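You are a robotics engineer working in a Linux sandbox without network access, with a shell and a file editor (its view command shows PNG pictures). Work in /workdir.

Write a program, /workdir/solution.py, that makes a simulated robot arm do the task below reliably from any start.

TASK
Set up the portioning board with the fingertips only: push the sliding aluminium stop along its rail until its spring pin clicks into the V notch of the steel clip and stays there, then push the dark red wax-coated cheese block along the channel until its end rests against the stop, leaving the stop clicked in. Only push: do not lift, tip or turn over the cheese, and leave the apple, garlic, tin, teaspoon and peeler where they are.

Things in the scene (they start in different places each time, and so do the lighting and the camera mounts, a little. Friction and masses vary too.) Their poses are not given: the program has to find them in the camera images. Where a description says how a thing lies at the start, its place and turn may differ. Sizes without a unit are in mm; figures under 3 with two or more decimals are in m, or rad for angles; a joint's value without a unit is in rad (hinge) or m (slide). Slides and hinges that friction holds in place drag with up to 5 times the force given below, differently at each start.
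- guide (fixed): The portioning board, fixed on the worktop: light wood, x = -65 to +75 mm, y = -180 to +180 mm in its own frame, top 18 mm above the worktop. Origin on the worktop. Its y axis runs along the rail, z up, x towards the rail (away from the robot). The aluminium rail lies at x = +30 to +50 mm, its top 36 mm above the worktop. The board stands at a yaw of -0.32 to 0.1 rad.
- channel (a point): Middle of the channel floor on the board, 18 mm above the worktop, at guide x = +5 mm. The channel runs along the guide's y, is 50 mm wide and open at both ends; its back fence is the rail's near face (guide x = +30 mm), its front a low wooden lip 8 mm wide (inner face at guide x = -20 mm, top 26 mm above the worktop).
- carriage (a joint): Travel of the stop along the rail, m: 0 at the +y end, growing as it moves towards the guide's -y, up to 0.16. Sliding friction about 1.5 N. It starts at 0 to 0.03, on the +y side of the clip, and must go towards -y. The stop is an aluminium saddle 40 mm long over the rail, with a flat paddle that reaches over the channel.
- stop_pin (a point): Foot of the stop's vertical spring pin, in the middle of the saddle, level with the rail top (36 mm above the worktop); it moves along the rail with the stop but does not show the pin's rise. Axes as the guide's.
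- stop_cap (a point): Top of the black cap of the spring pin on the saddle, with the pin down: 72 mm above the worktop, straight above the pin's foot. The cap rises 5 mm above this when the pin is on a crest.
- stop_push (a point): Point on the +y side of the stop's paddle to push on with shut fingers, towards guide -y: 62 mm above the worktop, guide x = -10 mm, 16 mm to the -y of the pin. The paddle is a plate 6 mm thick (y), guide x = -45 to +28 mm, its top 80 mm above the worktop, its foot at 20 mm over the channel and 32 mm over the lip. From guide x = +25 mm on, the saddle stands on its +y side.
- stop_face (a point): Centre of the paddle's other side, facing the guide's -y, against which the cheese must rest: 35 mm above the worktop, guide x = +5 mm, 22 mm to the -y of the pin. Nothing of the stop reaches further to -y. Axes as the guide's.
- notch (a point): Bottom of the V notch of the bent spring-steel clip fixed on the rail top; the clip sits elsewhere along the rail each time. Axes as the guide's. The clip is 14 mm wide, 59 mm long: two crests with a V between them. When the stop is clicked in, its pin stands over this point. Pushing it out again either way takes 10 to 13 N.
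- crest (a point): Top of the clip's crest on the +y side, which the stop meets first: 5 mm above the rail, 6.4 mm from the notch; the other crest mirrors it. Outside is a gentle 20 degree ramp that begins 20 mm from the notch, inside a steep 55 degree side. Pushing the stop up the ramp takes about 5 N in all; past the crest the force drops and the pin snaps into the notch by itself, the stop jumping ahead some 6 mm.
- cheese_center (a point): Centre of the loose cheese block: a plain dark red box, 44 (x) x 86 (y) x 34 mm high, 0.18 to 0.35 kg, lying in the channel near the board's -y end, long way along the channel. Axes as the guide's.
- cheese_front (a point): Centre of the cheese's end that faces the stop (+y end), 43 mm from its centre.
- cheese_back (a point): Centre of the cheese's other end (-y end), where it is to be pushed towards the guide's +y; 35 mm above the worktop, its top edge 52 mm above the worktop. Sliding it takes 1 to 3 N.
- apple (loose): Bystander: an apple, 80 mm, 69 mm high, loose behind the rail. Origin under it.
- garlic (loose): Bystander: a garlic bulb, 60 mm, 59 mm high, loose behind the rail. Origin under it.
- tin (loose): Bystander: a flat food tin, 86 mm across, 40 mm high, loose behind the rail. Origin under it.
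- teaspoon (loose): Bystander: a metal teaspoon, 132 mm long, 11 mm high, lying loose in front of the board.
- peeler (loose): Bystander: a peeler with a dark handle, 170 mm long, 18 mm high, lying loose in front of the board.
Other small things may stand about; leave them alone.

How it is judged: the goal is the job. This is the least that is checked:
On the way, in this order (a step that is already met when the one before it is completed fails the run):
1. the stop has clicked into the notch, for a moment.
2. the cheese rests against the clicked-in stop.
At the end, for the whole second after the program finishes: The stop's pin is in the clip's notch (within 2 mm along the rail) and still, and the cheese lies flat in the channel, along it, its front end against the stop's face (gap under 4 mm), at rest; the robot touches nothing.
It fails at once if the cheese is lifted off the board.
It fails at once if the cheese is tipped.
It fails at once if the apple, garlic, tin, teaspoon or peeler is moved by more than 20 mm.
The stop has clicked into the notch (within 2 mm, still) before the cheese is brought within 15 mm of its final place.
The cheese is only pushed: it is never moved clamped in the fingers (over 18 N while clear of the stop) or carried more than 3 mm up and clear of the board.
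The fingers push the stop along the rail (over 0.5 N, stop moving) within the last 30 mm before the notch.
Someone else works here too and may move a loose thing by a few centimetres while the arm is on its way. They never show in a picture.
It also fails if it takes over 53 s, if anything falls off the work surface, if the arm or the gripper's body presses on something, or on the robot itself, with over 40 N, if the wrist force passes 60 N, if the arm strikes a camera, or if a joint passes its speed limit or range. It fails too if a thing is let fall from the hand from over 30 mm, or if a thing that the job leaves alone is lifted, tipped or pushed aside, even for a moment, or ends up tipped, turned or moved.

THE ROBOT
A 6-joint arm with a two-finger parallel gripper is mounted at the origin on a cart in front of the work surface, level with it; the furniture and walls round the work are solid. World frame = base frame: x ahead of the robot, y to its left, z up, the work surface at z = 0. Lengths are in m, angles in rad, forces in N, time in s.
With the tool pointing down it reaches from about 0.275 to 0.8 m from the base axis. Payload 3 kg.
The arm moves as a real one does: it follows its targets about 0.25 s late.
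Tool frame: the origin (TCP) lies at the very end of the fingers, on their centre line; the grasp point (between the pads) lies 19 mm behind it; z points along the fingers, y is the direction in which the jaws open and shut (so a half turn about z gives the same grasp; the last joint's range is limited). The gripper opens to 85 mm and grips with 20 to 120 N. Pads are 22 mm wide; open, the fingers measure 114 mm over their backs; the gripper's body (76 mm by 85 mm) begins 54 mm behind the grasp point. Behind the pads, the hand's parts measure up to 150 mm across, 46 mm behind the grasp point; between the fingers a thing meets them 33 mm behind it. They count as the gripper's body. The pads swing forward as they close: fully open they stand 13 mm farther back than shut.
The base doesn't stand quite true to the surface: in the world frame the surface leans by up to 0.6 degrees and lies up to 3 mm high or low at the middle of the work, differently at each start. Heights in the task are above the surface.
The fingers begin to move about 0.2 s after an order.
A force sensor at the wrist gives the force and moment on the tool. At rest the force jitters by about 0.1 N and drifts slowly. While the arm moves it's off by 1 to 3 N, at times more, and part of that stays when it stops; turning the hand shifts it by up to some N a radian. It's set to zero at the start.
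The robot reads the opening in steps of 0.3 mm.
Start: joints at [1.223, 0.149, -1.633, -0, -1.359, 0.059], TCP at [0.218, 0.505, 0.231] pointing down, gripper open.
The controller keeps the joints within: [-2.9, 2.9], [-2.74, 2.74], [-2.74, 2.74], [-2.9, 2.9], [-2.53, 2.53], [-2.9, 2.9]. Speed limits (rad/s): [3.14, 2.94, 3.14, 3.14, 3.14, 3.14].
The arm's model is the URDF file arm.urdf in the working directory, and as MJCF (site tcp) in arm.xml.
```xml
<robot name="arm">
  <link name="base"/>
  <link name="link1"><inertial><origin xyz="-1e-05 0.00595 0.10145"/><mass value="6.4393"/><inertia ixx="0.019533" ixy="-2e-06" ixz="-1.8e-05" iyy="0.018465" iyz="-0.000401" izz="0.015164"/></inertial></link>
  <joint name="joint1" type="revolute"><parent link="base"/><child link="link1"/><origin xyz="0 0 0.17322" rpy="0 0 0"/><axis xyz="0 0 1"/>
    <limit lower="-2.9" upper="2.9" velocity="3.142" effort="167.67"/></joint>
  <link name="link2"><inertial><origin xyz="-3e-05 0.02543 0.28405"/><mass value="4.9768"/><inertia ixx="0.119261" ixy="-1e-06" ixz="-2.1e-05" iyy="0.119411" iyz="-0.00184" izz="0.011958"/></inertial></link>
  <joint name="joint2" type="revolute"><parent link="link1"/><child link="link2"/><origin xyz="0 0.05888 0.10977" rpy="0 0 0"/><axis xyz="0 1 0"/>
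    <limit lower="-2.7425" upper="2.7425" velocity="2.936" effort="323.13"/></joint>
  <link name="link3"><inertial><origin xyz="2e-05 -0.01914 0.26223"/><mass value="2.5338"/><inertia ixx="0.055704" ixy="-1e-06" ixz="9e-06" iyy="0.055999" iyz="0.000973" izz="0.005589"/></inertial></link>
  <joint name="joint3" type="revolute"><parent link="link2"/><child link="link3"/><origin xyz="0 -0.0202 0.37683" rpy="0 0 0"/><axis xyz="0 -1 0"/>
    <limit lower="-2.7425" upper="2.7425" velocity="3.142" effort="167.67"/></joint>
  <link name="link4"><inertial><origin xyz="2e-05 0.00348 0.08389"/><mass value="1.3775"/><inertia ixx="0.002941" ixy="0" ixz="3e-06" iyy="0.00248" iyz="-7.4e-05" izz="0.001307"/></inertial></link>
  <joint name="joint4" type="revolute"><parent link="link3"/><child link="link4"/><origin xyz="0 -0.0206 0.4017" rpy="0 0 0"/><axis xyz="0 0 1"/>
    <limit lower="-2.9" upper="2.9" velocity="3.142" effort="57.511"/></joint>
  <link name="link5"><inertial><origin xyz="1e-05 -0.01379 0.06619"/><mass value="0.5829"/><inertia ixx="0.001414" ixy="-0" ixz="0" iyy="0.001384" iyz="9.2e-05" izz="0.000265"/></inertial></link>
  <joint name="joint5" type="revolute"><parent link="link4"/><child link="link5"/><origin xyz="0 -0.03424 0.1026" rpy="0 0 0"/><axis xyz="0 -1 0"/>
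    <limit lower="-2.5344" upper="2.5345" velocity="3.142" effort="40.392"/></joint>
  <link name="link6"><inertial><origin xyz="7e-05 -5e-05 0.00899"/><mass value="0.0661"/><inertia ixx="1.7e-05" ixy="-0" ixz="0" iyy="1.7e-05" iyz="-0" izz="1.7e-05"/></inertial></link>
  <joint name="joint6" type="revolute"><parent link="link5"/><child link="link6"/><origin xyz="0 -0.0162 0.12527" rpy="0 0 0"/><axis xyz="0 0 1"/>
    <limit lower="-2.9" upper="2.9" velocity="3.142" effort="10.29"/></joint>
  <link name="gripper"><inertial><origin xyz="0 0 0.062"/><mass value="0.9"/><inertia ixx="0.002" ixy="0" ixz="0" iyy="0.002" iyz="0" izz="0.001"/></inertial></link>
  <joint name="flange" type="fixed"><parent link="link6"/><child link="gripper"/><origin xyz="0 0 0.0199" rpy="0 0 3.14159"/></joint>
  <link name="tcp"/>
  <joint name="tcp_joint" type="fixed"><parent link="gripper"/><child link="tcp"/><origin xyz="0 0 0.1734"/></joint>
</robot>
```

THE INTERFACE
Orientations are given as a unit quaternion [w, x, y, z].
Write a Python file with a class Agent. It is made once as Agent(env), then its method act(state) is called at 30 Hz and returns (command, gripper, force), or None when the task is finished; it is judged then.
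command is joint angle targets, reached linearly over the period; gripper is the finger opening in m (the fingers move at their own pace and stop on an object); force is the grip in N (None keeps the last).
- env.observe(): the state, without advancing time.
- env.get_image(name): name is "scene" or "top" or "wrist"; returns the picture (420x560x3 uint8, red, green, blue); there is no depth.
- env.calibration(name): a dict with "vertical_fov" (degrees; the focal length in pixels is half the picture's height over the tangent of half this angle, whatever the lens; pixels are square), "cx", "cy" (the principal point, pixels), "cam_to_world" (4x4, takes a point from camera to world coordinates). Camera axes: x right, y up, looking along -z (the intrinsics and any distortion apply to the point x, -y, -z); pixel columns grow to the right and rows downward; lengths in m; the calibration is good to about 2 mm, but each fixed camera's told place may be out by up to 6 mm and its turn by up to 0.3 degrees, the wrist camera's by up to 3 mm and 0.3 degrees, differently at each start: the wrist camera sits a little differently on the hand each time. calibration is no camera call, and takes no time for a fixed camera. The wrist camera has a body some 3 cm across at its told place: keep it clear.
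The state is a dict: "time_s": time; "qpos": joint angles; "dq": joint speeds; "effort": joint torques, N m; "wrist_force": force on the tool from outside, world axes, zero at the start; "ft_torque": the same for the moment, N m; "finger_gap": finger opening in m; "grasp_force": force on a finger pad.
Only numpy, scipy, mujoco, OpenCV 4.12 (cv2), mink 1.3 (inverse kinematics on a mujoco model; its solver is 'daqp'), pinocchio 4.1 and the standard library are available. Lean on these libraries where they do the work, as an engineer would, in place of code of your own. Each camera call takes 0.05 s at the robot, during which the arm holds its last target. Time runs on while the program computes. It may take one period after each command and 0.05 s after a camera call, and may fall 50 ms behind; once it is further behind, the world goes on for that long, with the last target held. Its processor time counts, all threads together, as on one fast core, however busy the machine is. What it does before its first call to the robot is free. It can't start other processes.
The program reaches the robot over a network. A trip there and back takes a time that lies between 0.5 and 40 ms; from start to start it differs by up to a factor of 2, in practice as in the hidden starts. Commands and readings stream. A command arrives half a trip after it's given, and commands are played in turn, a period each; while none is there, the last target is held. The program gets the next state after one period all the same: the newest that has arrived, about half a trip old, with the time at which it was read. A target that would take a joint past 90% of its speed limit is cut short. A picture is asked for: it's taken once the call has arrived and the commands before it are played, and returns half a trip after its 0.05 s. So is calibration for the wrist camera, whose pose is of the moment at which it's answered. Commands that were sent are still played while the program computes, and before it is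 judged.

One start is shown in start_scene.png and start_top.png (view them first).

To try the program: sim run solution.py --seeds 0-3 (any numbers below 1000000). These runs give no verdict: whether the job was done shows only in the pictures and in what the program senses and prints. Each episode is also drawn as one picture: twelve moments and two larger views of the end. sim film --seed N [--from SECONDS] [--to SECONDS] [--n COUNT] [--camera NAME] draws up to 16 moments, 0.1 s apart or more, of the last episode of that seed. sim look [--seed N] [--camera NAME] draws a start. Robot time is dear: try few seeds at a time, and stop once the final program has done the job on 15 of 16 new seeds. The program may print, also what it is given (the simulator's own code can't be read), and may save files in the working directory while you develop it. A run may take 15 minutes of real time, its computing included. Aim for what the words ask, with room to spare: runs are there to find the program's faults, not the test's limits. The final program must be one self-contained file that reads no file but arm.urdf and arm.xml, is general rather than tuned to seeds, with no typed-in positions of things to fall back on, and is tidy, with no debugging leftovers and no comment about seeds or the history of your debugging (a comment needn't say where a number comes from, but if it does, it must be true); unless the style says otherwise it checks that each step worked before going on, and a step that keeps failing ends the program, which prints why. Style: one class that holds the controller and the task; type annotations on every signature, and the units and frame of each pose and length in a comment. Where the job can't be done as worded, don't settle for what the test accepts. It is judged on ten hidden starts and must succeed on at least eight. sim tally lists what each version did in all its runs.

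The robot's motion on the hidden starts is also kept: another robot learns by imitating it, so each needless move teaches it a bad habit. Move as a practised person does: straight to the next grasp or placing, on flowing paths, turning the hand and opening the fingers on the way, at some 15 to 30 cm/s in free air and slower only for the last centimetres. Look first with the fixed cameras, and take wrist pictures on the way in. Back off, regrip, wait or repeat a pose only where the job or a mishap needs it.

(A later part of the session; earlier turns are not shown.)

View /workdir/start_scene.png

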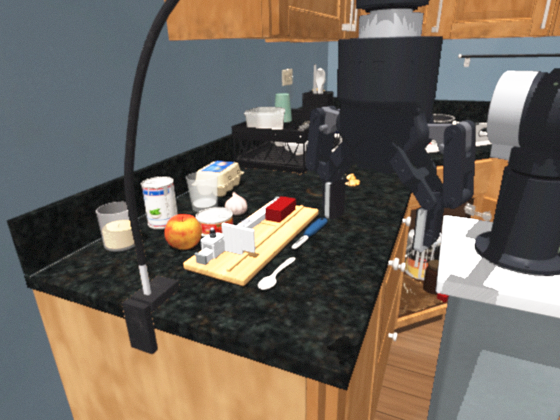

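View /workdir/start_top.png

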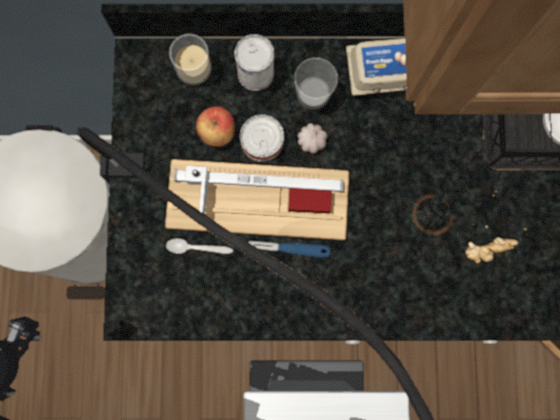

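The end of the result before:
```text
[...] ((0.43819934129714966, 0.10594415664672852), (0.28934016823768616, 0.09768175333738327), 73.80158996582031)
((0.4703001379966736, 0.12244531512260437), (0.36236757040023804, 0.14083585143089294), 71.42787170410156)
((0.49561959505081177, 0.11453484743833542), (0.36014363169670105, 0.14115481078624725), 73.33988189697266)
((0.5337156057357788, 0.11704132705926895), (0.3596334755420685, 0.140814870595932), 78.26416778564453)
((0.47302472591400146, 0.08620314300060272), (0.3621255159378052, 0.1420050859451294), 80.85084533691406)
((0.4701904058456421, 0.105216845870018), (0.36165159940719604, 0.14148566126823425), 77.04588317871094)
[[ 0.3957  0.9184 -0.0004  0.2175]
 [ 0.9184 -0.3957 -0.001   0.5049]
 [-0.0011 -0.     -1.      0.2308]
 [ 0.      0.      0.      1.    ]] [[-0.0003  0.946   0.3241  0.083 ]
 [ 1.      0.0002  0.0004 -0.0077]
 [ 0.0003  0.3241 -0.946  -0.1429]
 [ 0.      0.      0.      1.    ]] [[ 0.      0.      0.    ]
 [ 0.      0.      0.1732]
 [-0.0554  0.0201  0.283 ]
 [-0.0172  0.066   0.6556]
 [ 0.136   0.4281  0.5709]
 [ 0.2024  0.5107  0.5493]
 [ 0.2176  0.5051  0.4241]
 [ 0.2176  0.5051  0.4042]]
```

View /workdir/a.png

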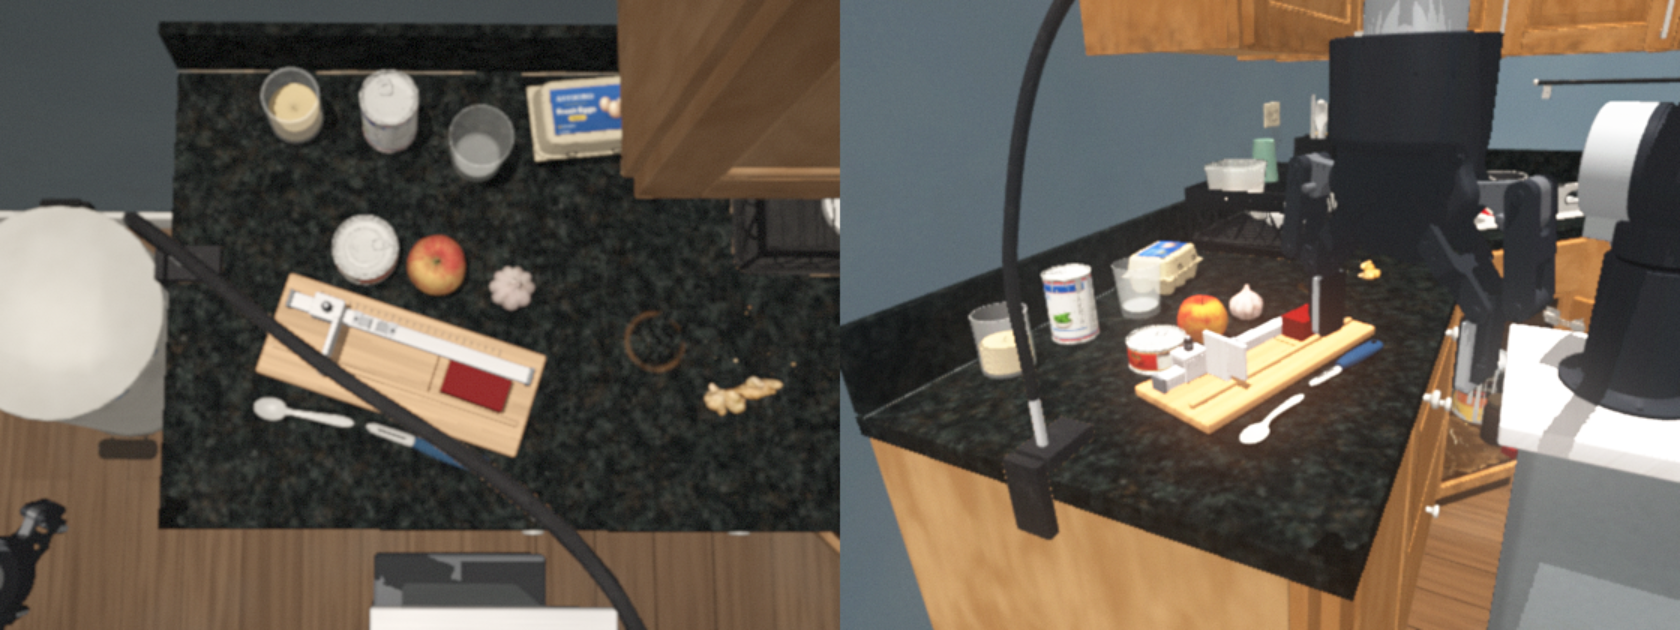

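```bash
cd /workdir; cat > ex.py <<'E'
import numpy as np, cv2, pickle, time, mujoco, mink
from scipy.interpolate import CubicHermiteSpline
def Rz(a): c,s=np.cos(a),np.sin(a); return np.array([[c,-s,0],[s,c,0],[0,0,1]])
def proj(c,p):
    T=c['cam_to_world'];q=(p-T[:3,3])@T[:3,:3];f=210/np.tan(np.radians(c['vertical_fov'])/2)
    return np.stack([c['cx']+f*q[...,0]/-q[...,2],c['cy']-f*q[...,1]/-q[...,2]],-1)
def coarse(im,c):
    xs=np.arange(.25,.75,.002);ys=np.arange(-.2,.45,.002)
    P=np.stack([*np.meshgrid(xs,ys,indexing='ij'),np.full((len(xs),len(ys)),.018)],-1)
    r=cv2.remap(im,proj(c,P).astype(np.float32),None,cv2.INTER_LINEAR)
    m=(r[...,0]>120).astype(np.float32);best=(-1e9,)
    u,v=np.meshgrid(np.arange(-70,71)*.002,np.arange(-105,106)*.002,indexing='ij')
    for a in np.arange(-.34,.12,.015):
        x=np.cos(a)*u+np.sin(a)*v;y=-np.sin(a)*u+np.cos(a)*v
        d=np.maximum(abs(x-.005)-.07,abs(y)-.18);k=np.where(abs(d)<.008,-np.sign(d),0).astype(np.float32)
        _,s,_,l=cv2.minMaxLoc(cv2.matchTemplate(m,k,cv2.TM_CCORR))
        if s>best[0]:best=(s,xs[l[1]+70],ys[l[0]+105],a)
    return best
class Agent:
    def __init__(s, env):
        s.env=env;s.m=mujoco.MjModel.from_xml_path('arm.xml');s.c=mink.Configuration(s.m);s.d=mujoco.MjData(s.m)
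        s.t=mink.FrameTask('tcp','site',1.,1.);s.g=s.run();s.log=[];s.pics=[];s.grip=0.085
    def fk(s,q):
        s.d.qpos[:]=q;mujoco.mj_kinematics(s.m,s.d);return s.d.site_xpos[0].copy(),s.d.site_xmat[0].reshape(3,3).copy()
    def act(s,st):
        s.st=st
        r=next(s.g,None)
        s.log.append((st,s.fk(st['qpos'])[0],s.p.copy()))
        if r is None: pickle.dump(dict(log=s.log,pics=s.pics,o=s.o,a=s.a),open(f'data/ex_{s.o[0]:.3f}.pkl','wb'))
        return r
    def cmd(s,p,a):
        R=Rz(a)@np.array([[0,1,0],[1,0,0],[0,0,-1.]])
        s.t.set_target(mink.SE3.from_rotation_and_translation(mink.SO3.from_matrix(R),p))
        for _ in range(2): s.c.integrate_inplace(mink.solve_ik(s.c,[s.t],1.,'daqp',1e-6),1.)
        s.p=p;s.ya=a
        return s.c.q.copy(),s.grip,20.
    def go(s,g,T,hold=0):
        g=s.o+Rz(s.a)@np.array(g);p0=s.p;a0=s.ya;n=int(T*30)
        for i in range(1,n+1):
            u=i/n;u=u*u*(3-2*u);yield s.cmd(p0+(g-p0)*u,a0+(s.a-a0)*u)
        for i in range(hold): yield s.cmd(s.p,s.ya)
    def pic(s,n='wrist'):
        a=s.env.observe();im=s.env.get_image(n);b=s.env.observe();c=s.env.calibration(n);s.pics.append((n,im,c,a,b,s.env.observe()));return im,c
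    def run(s):
        s.c.update(s.st['qpos']);s.p,R=s.fk(s.st['qpos']);s.ya=np.arctan2(-R[0,0],R[1,0])
        s.pic()
        _,x,y,s.a=coarse(*s.pic('top'));s.o=np.array([x,y,0]);print(s.o,s.a)
        yield from s.go([-.01,.2,.19],2,15);s.pic()
        s.grip=0
        yield from s.go([-.01,.17,.15],1,15);s.pic()
        yield from s.go([-.01,.16,.11],1,15);s.pic()
        yield from s.go([-.01,.16,.058],1,15);s.pic()
        F=[];y=.16;pk=0;R=Rz(s.a);f0=s.st['wrist_force']@R[:,1];hit=None
        for i in range(400):
            y-=.015/30;yield s.cmd(s.o+R@np.array([-.01,y,.058]),s.a)
            f=s.st['wrist_force']@R[:,1]-f0;F.append(f)
            if i==90:s.pic()
            if len(F)>10 and max(F[-8:])-f>3: print('drop',y);break
            if f>14: print('force',y);break
        yield from s.go([-.01,y,.058],.1,20);s.pic()
        yield from s.go([-.01,y+.01,.11],1,15);s.pic()
        yield from s.go([0,y-.06,.12],1,15);s.pic()
        yield from s.go([.005,-.1,.12],1,15);s.pic()
        yield from s.go([.005,-.2,.09],1,15);s.pic()
E
sim run ex.py --seeds 0-1; ls data pics
```

```text
seed 0: ran (23.55 s, 0.06 s of it while the program computed)
  peaks (forces smoothed over 0.04 s; joint_speed as a share of its limit): {'wrist_N': 10.82, 'joint_speed': 0.17}
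  printed:
    [0.466 0.124 0.   ] -0.31
    drop 0.0459999999999999
seed 1: ran (26.21 s)
  peaks (forces smoothed over 0.04 s; joint_speed as a share of its limit): {'wrist_N': 10.72, 'joint_speed': 0.25}
  printed:
    [0.484 0.098 0.   ] 0.08000000000000035
    drop 0.004499999999999865
seed 0 drawn, picture: /workdir/pics/film_10_0.png
seed 1 drawn, picture: /workdir/pics/film_10_1.png
2 run
data:
cap_1799215671.9547.pkl
cap_1799215672.3636.pkl
cap_1799215672.4620.pkl
cap_1799215672.4900.pkl
cap_1799215684.6819.pkl
cap_1799215685.2967.pkl
cap_1799215685.3975.pkl
cap_1799215685.6577.pkl
ex_0.466.pkl
ex_0.484.pkl

pics:
film_10_0.png
film_10_1.png
```

```bash
cd /workdir; cat > plot.py <<'E'
import numpy as np,cv2
def plot(series,W=1300,H=300,xr=None):
    im=np.full((H,W,3),255,np.uint8);cols=[(200,0,0),(0,150,0),(0,0,220),(0,0,0)]
    X=np.concatenate([s[0] for s in series]);Y=np.concatenate([s[1] for s in series])
    x0,x1=xr or (X.min(),X.max());k=(X>=x0)&(X<=x1);y0,y1=Y[k].min(),Y[k].max()
    fx=lambda x:50+(x-x0)/(x1-x0)*(W-60);fy=lambda y:H-20-(y-y0)/(y1-y0+1e-9)*(H-30)
    def ticks(a,b,n):
        s=(b-a)/n;p=10**np.floor(np.log10(s));s=p*min([k for k in(1,2,5,10) if k*p>=s]);return np.arange(np.ceil(a/s)*s,b,s)
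    for t in ticks(x0,x1,25): cv2.line(im,(int(fx(t)),0),(int(fx(t)),H-20),(220,)*3);cv2.putText(im,f'{t:.4g}',(int(fx(t))-8,H-5),0,.4,0)
    for t in ticks(y0,y1,10): cv2.line(im,(50,int(fy(t))),(W,int(fy(t))),(220,)*3);cv2.putText(im,f'{round(t,6):.4g}',(2,int(fy(t))+4),0,.4,0)
    for s,c in zip(series,cols): cv2.polylines(im,[np.c_[fx(s[0]),fy(s[1])].astype(np.int32)],False,c,1,cv2.LINE_AA)
    return im
E
cat > v2.py <<'E'
import pickle,glob,cv2,numpy as np
from plot import plot
from ex import Rz
o=[]
for k,f in enumerate(sorted(glob.glob('data/ex_*'))):
    d=pickle.load(open(f,'rb'));ims=[p[1][:,:,::-1] for p in d['pics'][2:]];print(len(ims))
    cv2.imwrite(f'w{k}.png',np.vstack([np.hstack(ims[i:i+3]) for i in range(0,9,3)]))
    for p in d['pics']: print([round(x['time_s'],3) for x in p[3:]])
    t=np.array([l[0]['time_s'] for l in d['log']]);R=Rz(d['a']);F=np.array([l[0]['wrist_force'] for l in d['log']])@R
    P=(np.array([l[1] for l in d['log']])-d['o'])@R;C=(np.array([l[2] for l in d['log']])-d['o'])@R
    o+=[plot([(t,F[:,i]) for i in range(3)]),plot([(t,1000*np.clip(P-C,-.006,.006)[:,i]) for i in range(3)])]
    k=(abs(C[:,2]-.058)<1e-5);o+=[plot([(P[k,1]*1000,F[k,1])])]
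cv2.imwrite('p.png',np.vstack(o))
E
python v2.py
```

View /workdir/w0.png

View /workdir/w1.png

View /workdir/p.png

View /workdir/pics/film_10_0.png

```text
10
[0.0, 0.058, 0.067]
[0.067, 0.125, 0.125]
[2.683, 2.75, 2.758]
[4.258, 4.325, 4.325]
[5.825, 5.883, 5.892]
[7.392, 7.45, 7.458]
[10.492, 10.55, 10.558]
[15.892, 15.958, 15.967]
[17.467, 17.533, 17.542]
[19.042, 19.108, 19.117]
[20.617, 20.675, 20.683]
[22.183, 22.242, 22.25]
10
[0.0, 0.058, 0.058]
[0.058, 0.117, 0.117]
[2.617, 2.675, 2.683]
[4.183, 4.242, 4.25]
[5.75, 5.808, 5.817]
[7.317, 7.375, 7.383]
[10.417, 10.475, 10.483]
[18.583, 18.642, 18.65]
[20.15, 20.217, 20.217]
[21.717, 21.783, 21.783]
[23.283, 23.35, 23.35]
[24.85, 24.908, 24.908]
```

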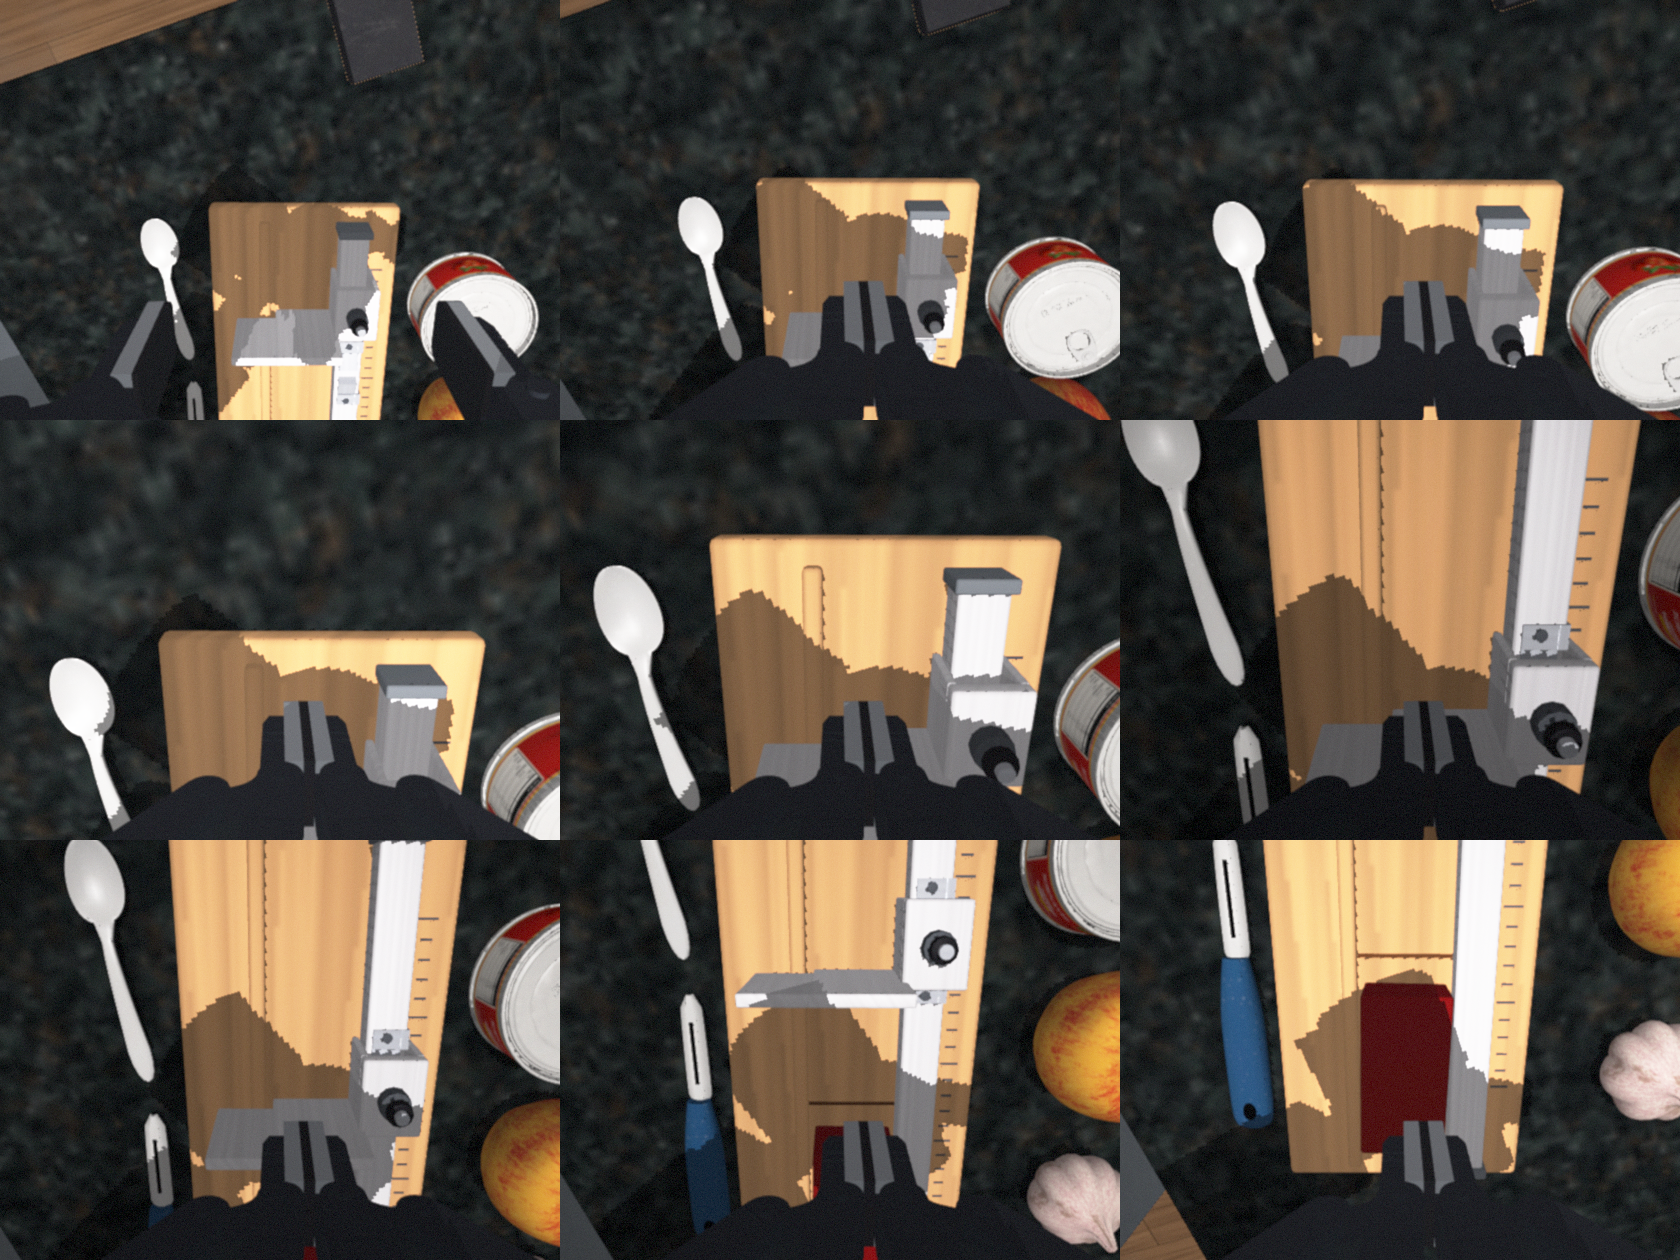

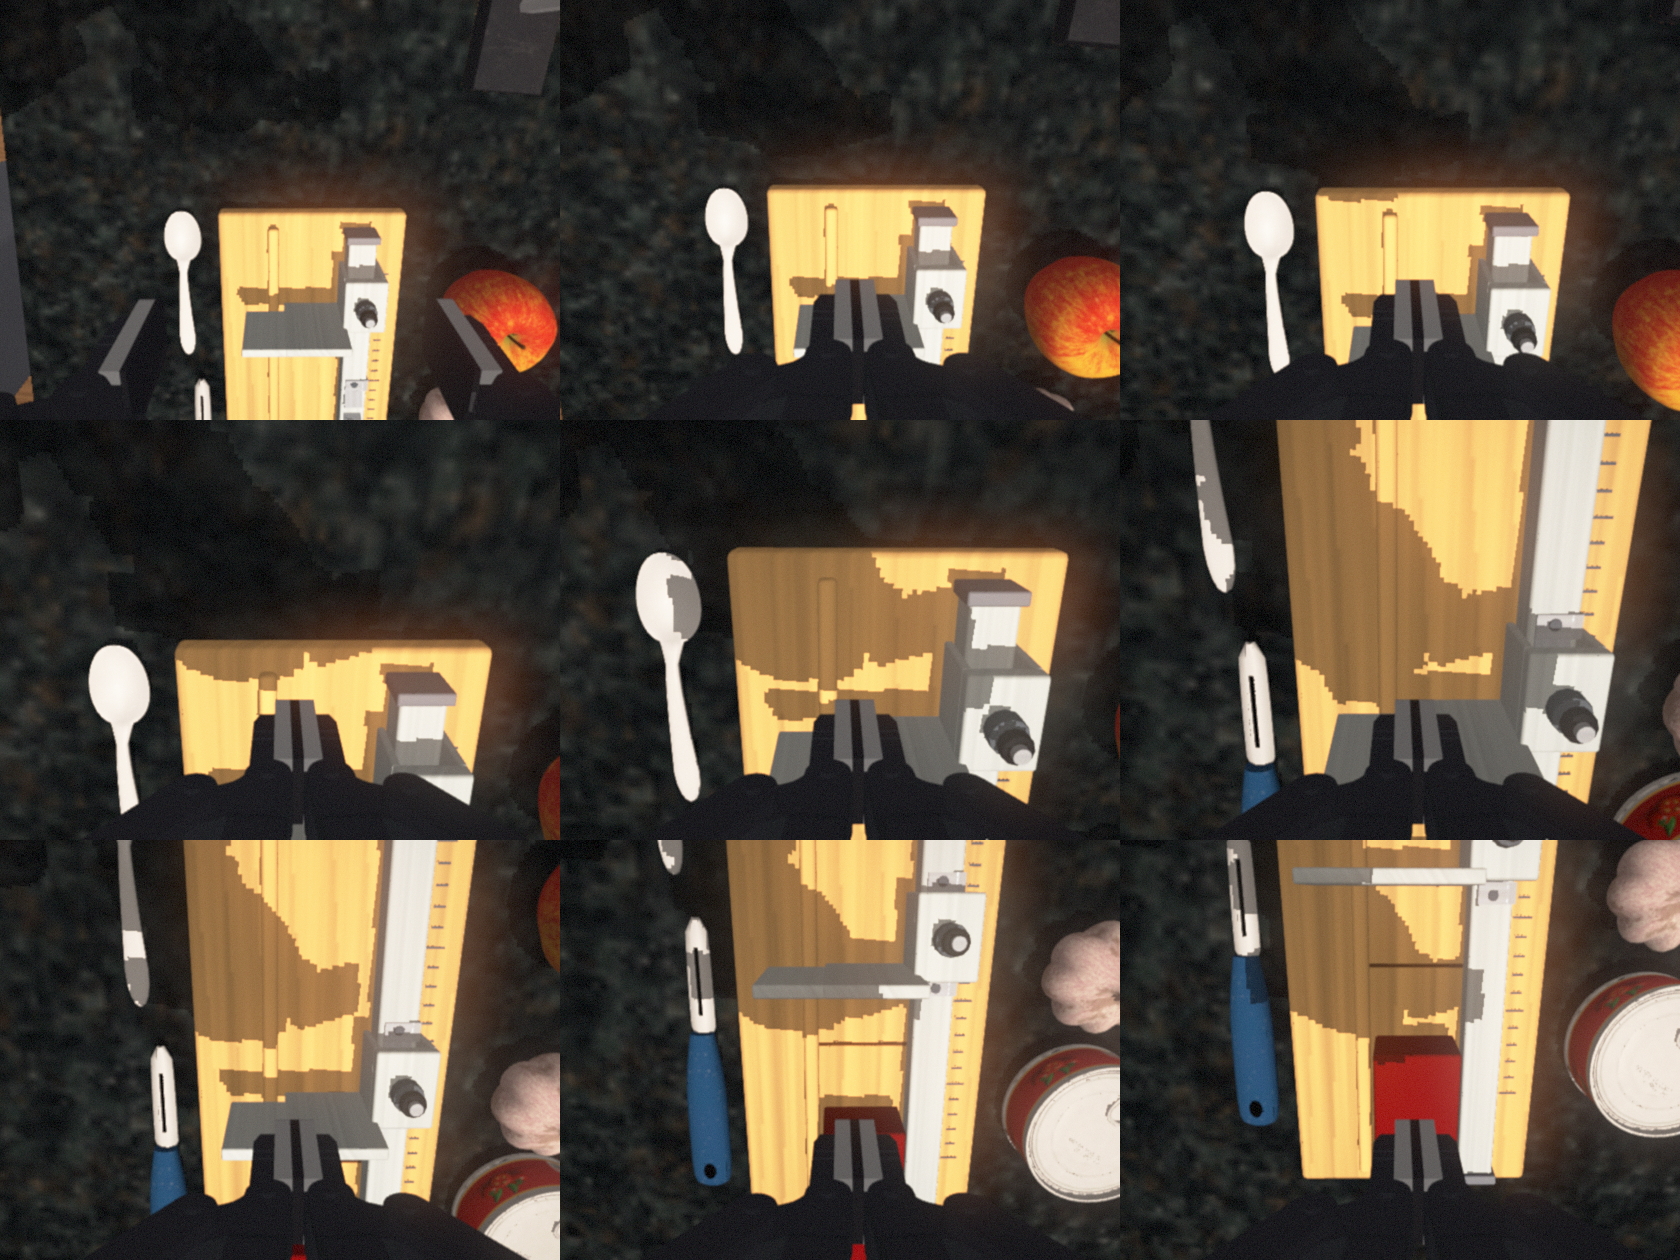

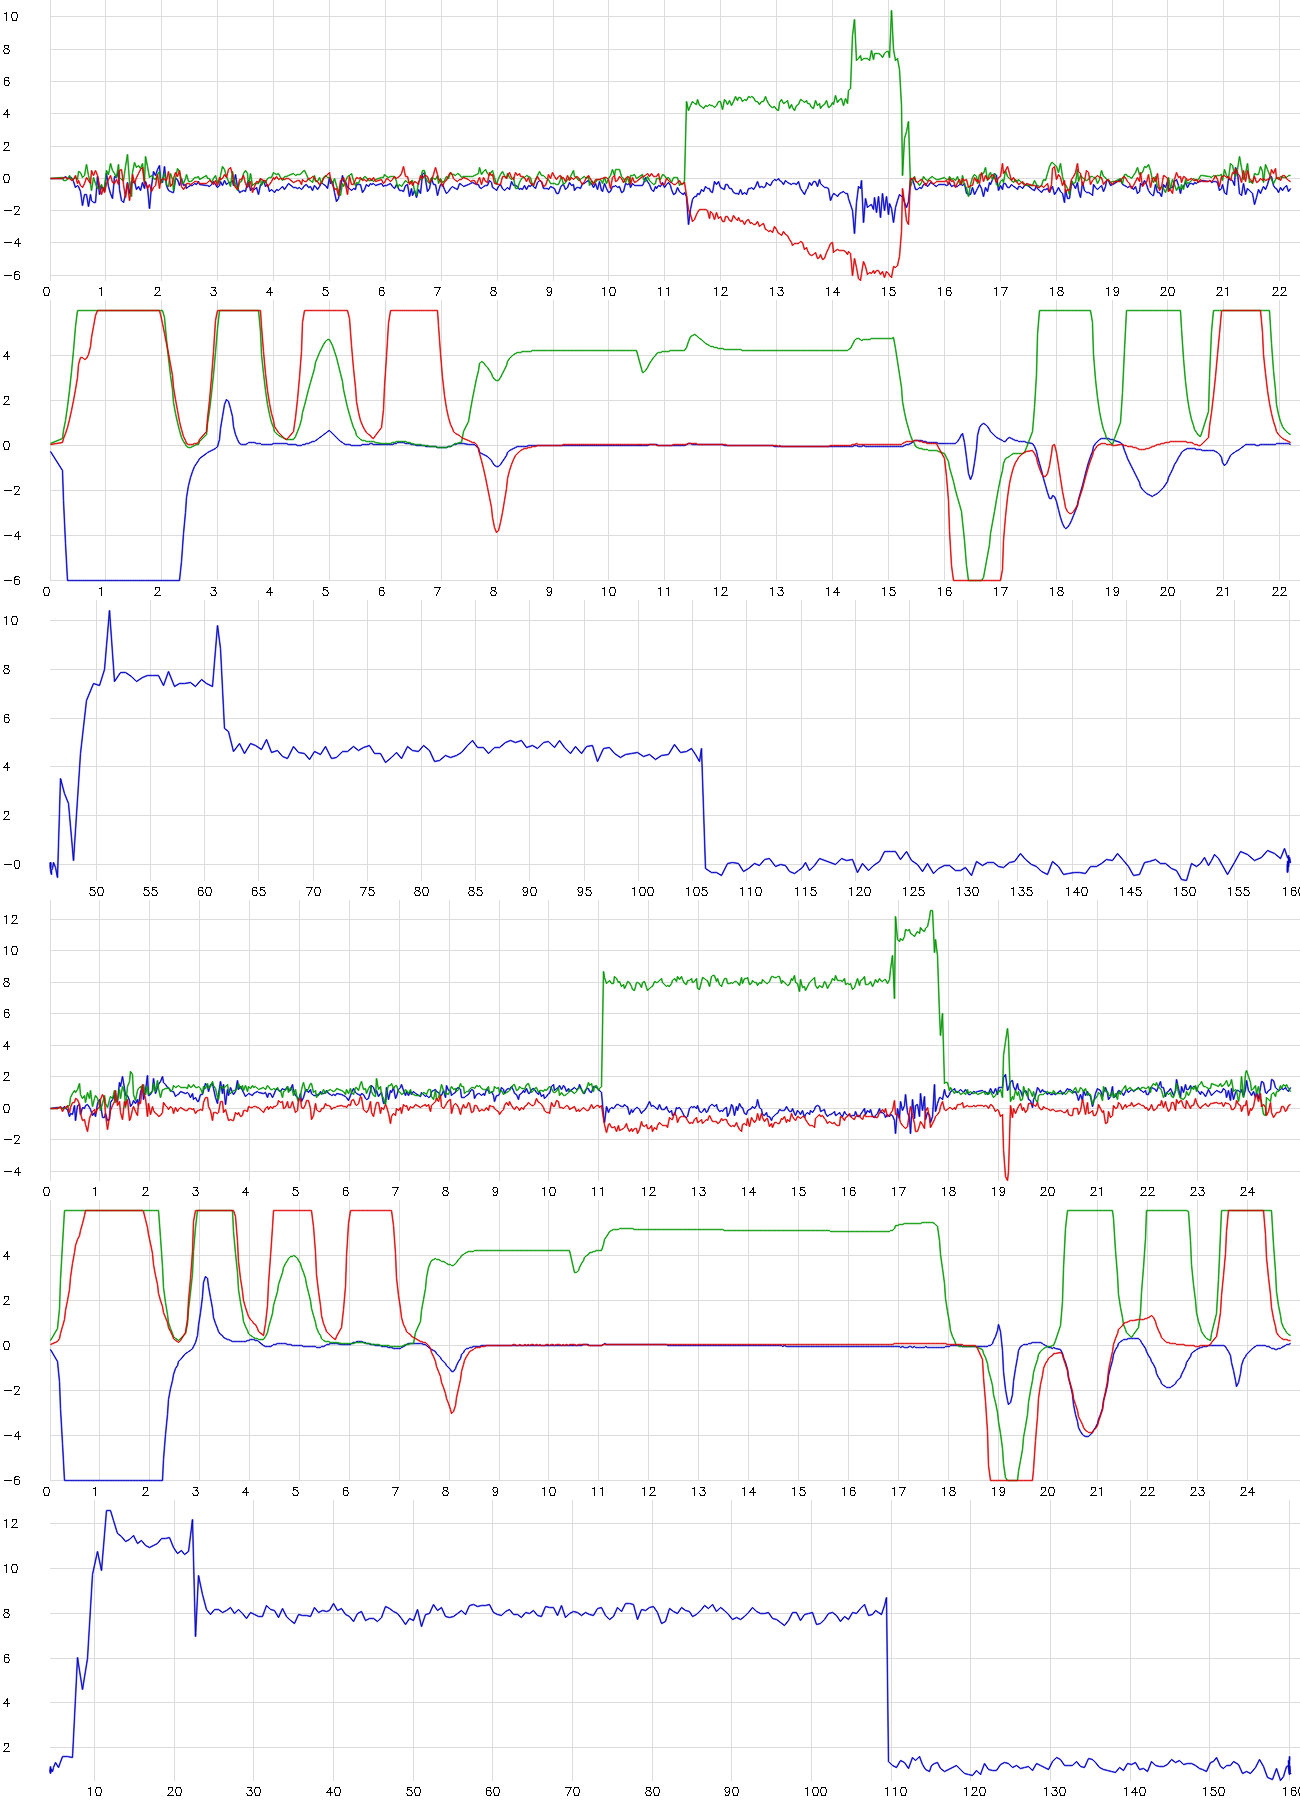

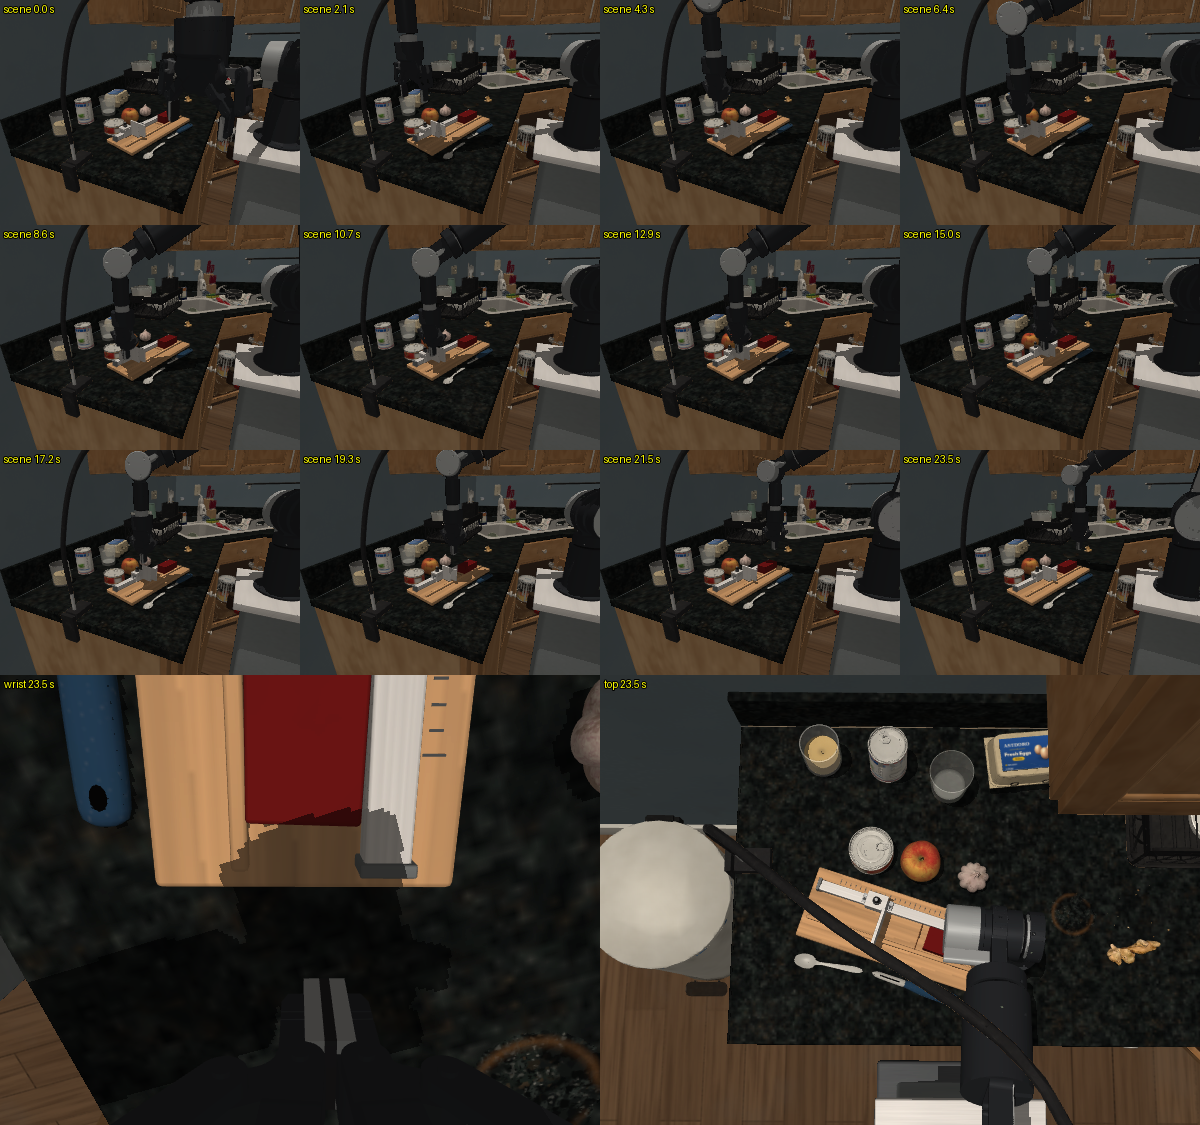

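```bash
cd /workdir; cat > v3.py <<'E'
import pickle,glob,cv2,numpy as np,ex
from plot import plot
d=pickle.load(open(sorted(glob.glob('data/ex_*'))[1],'rb'))
A=ex.Agent(None);A.c.update(d['log'][0][0]['qpos'])
t=np.array([l[0]['time_s'] for l in d['log']]);Q=np.array([l[0]['qpos'] for l in d['log']])
C=[]
for l in d['log']: A.cmd(l[2],d['a']);C.append(A.cmd(l[2],d['a'])[0])
C=np.array(C);o=[]
for xr in [(5.5,9),(17.5,22)]:
  o.append(plot([(t,np.gradient(C[:,0],t)),(t,np.gradient(Q[:,0],t))],xr=xr))
  o.append(plot([(t,np.gradient(C[:,1],t)),(t,np.gradient(Q[:,1],t))],xr=xr))
  o.append(plot([(t,1000*(Q[:,j]-np.interp(t-.28,t,C[:,j]))) for j in (0,1,2,4)],xr=xr))
cv2.imwrite('p.png',np.vstack(o))
# rectified strips
from ex import proj,Rz,coarse
o=[]
for f in sorted(glob.glob('data/cap*')):
    im,c=pickle.load(open(f,'rb'))['top'];_,x,y,a=coarse(im,c)
    X,Y=np.meshgrid(np.arange(.065,.015,-.0003),np.arange(.19,-.19,-.0003),indexing='ij')
    P=np.stack([X,Y,X*0+.037],-1)@Rz(a).T+[x,y,0]
    o.append(cv2.remap(im,proj(c,P).astype(np.float32),None,cv2.INTER_CUBIC)[...,::-1])
cv2.imwrite('t.png',np.vstack(o))
E
python v3.py
```

View /workdir/p.png

View /workdir/t.png

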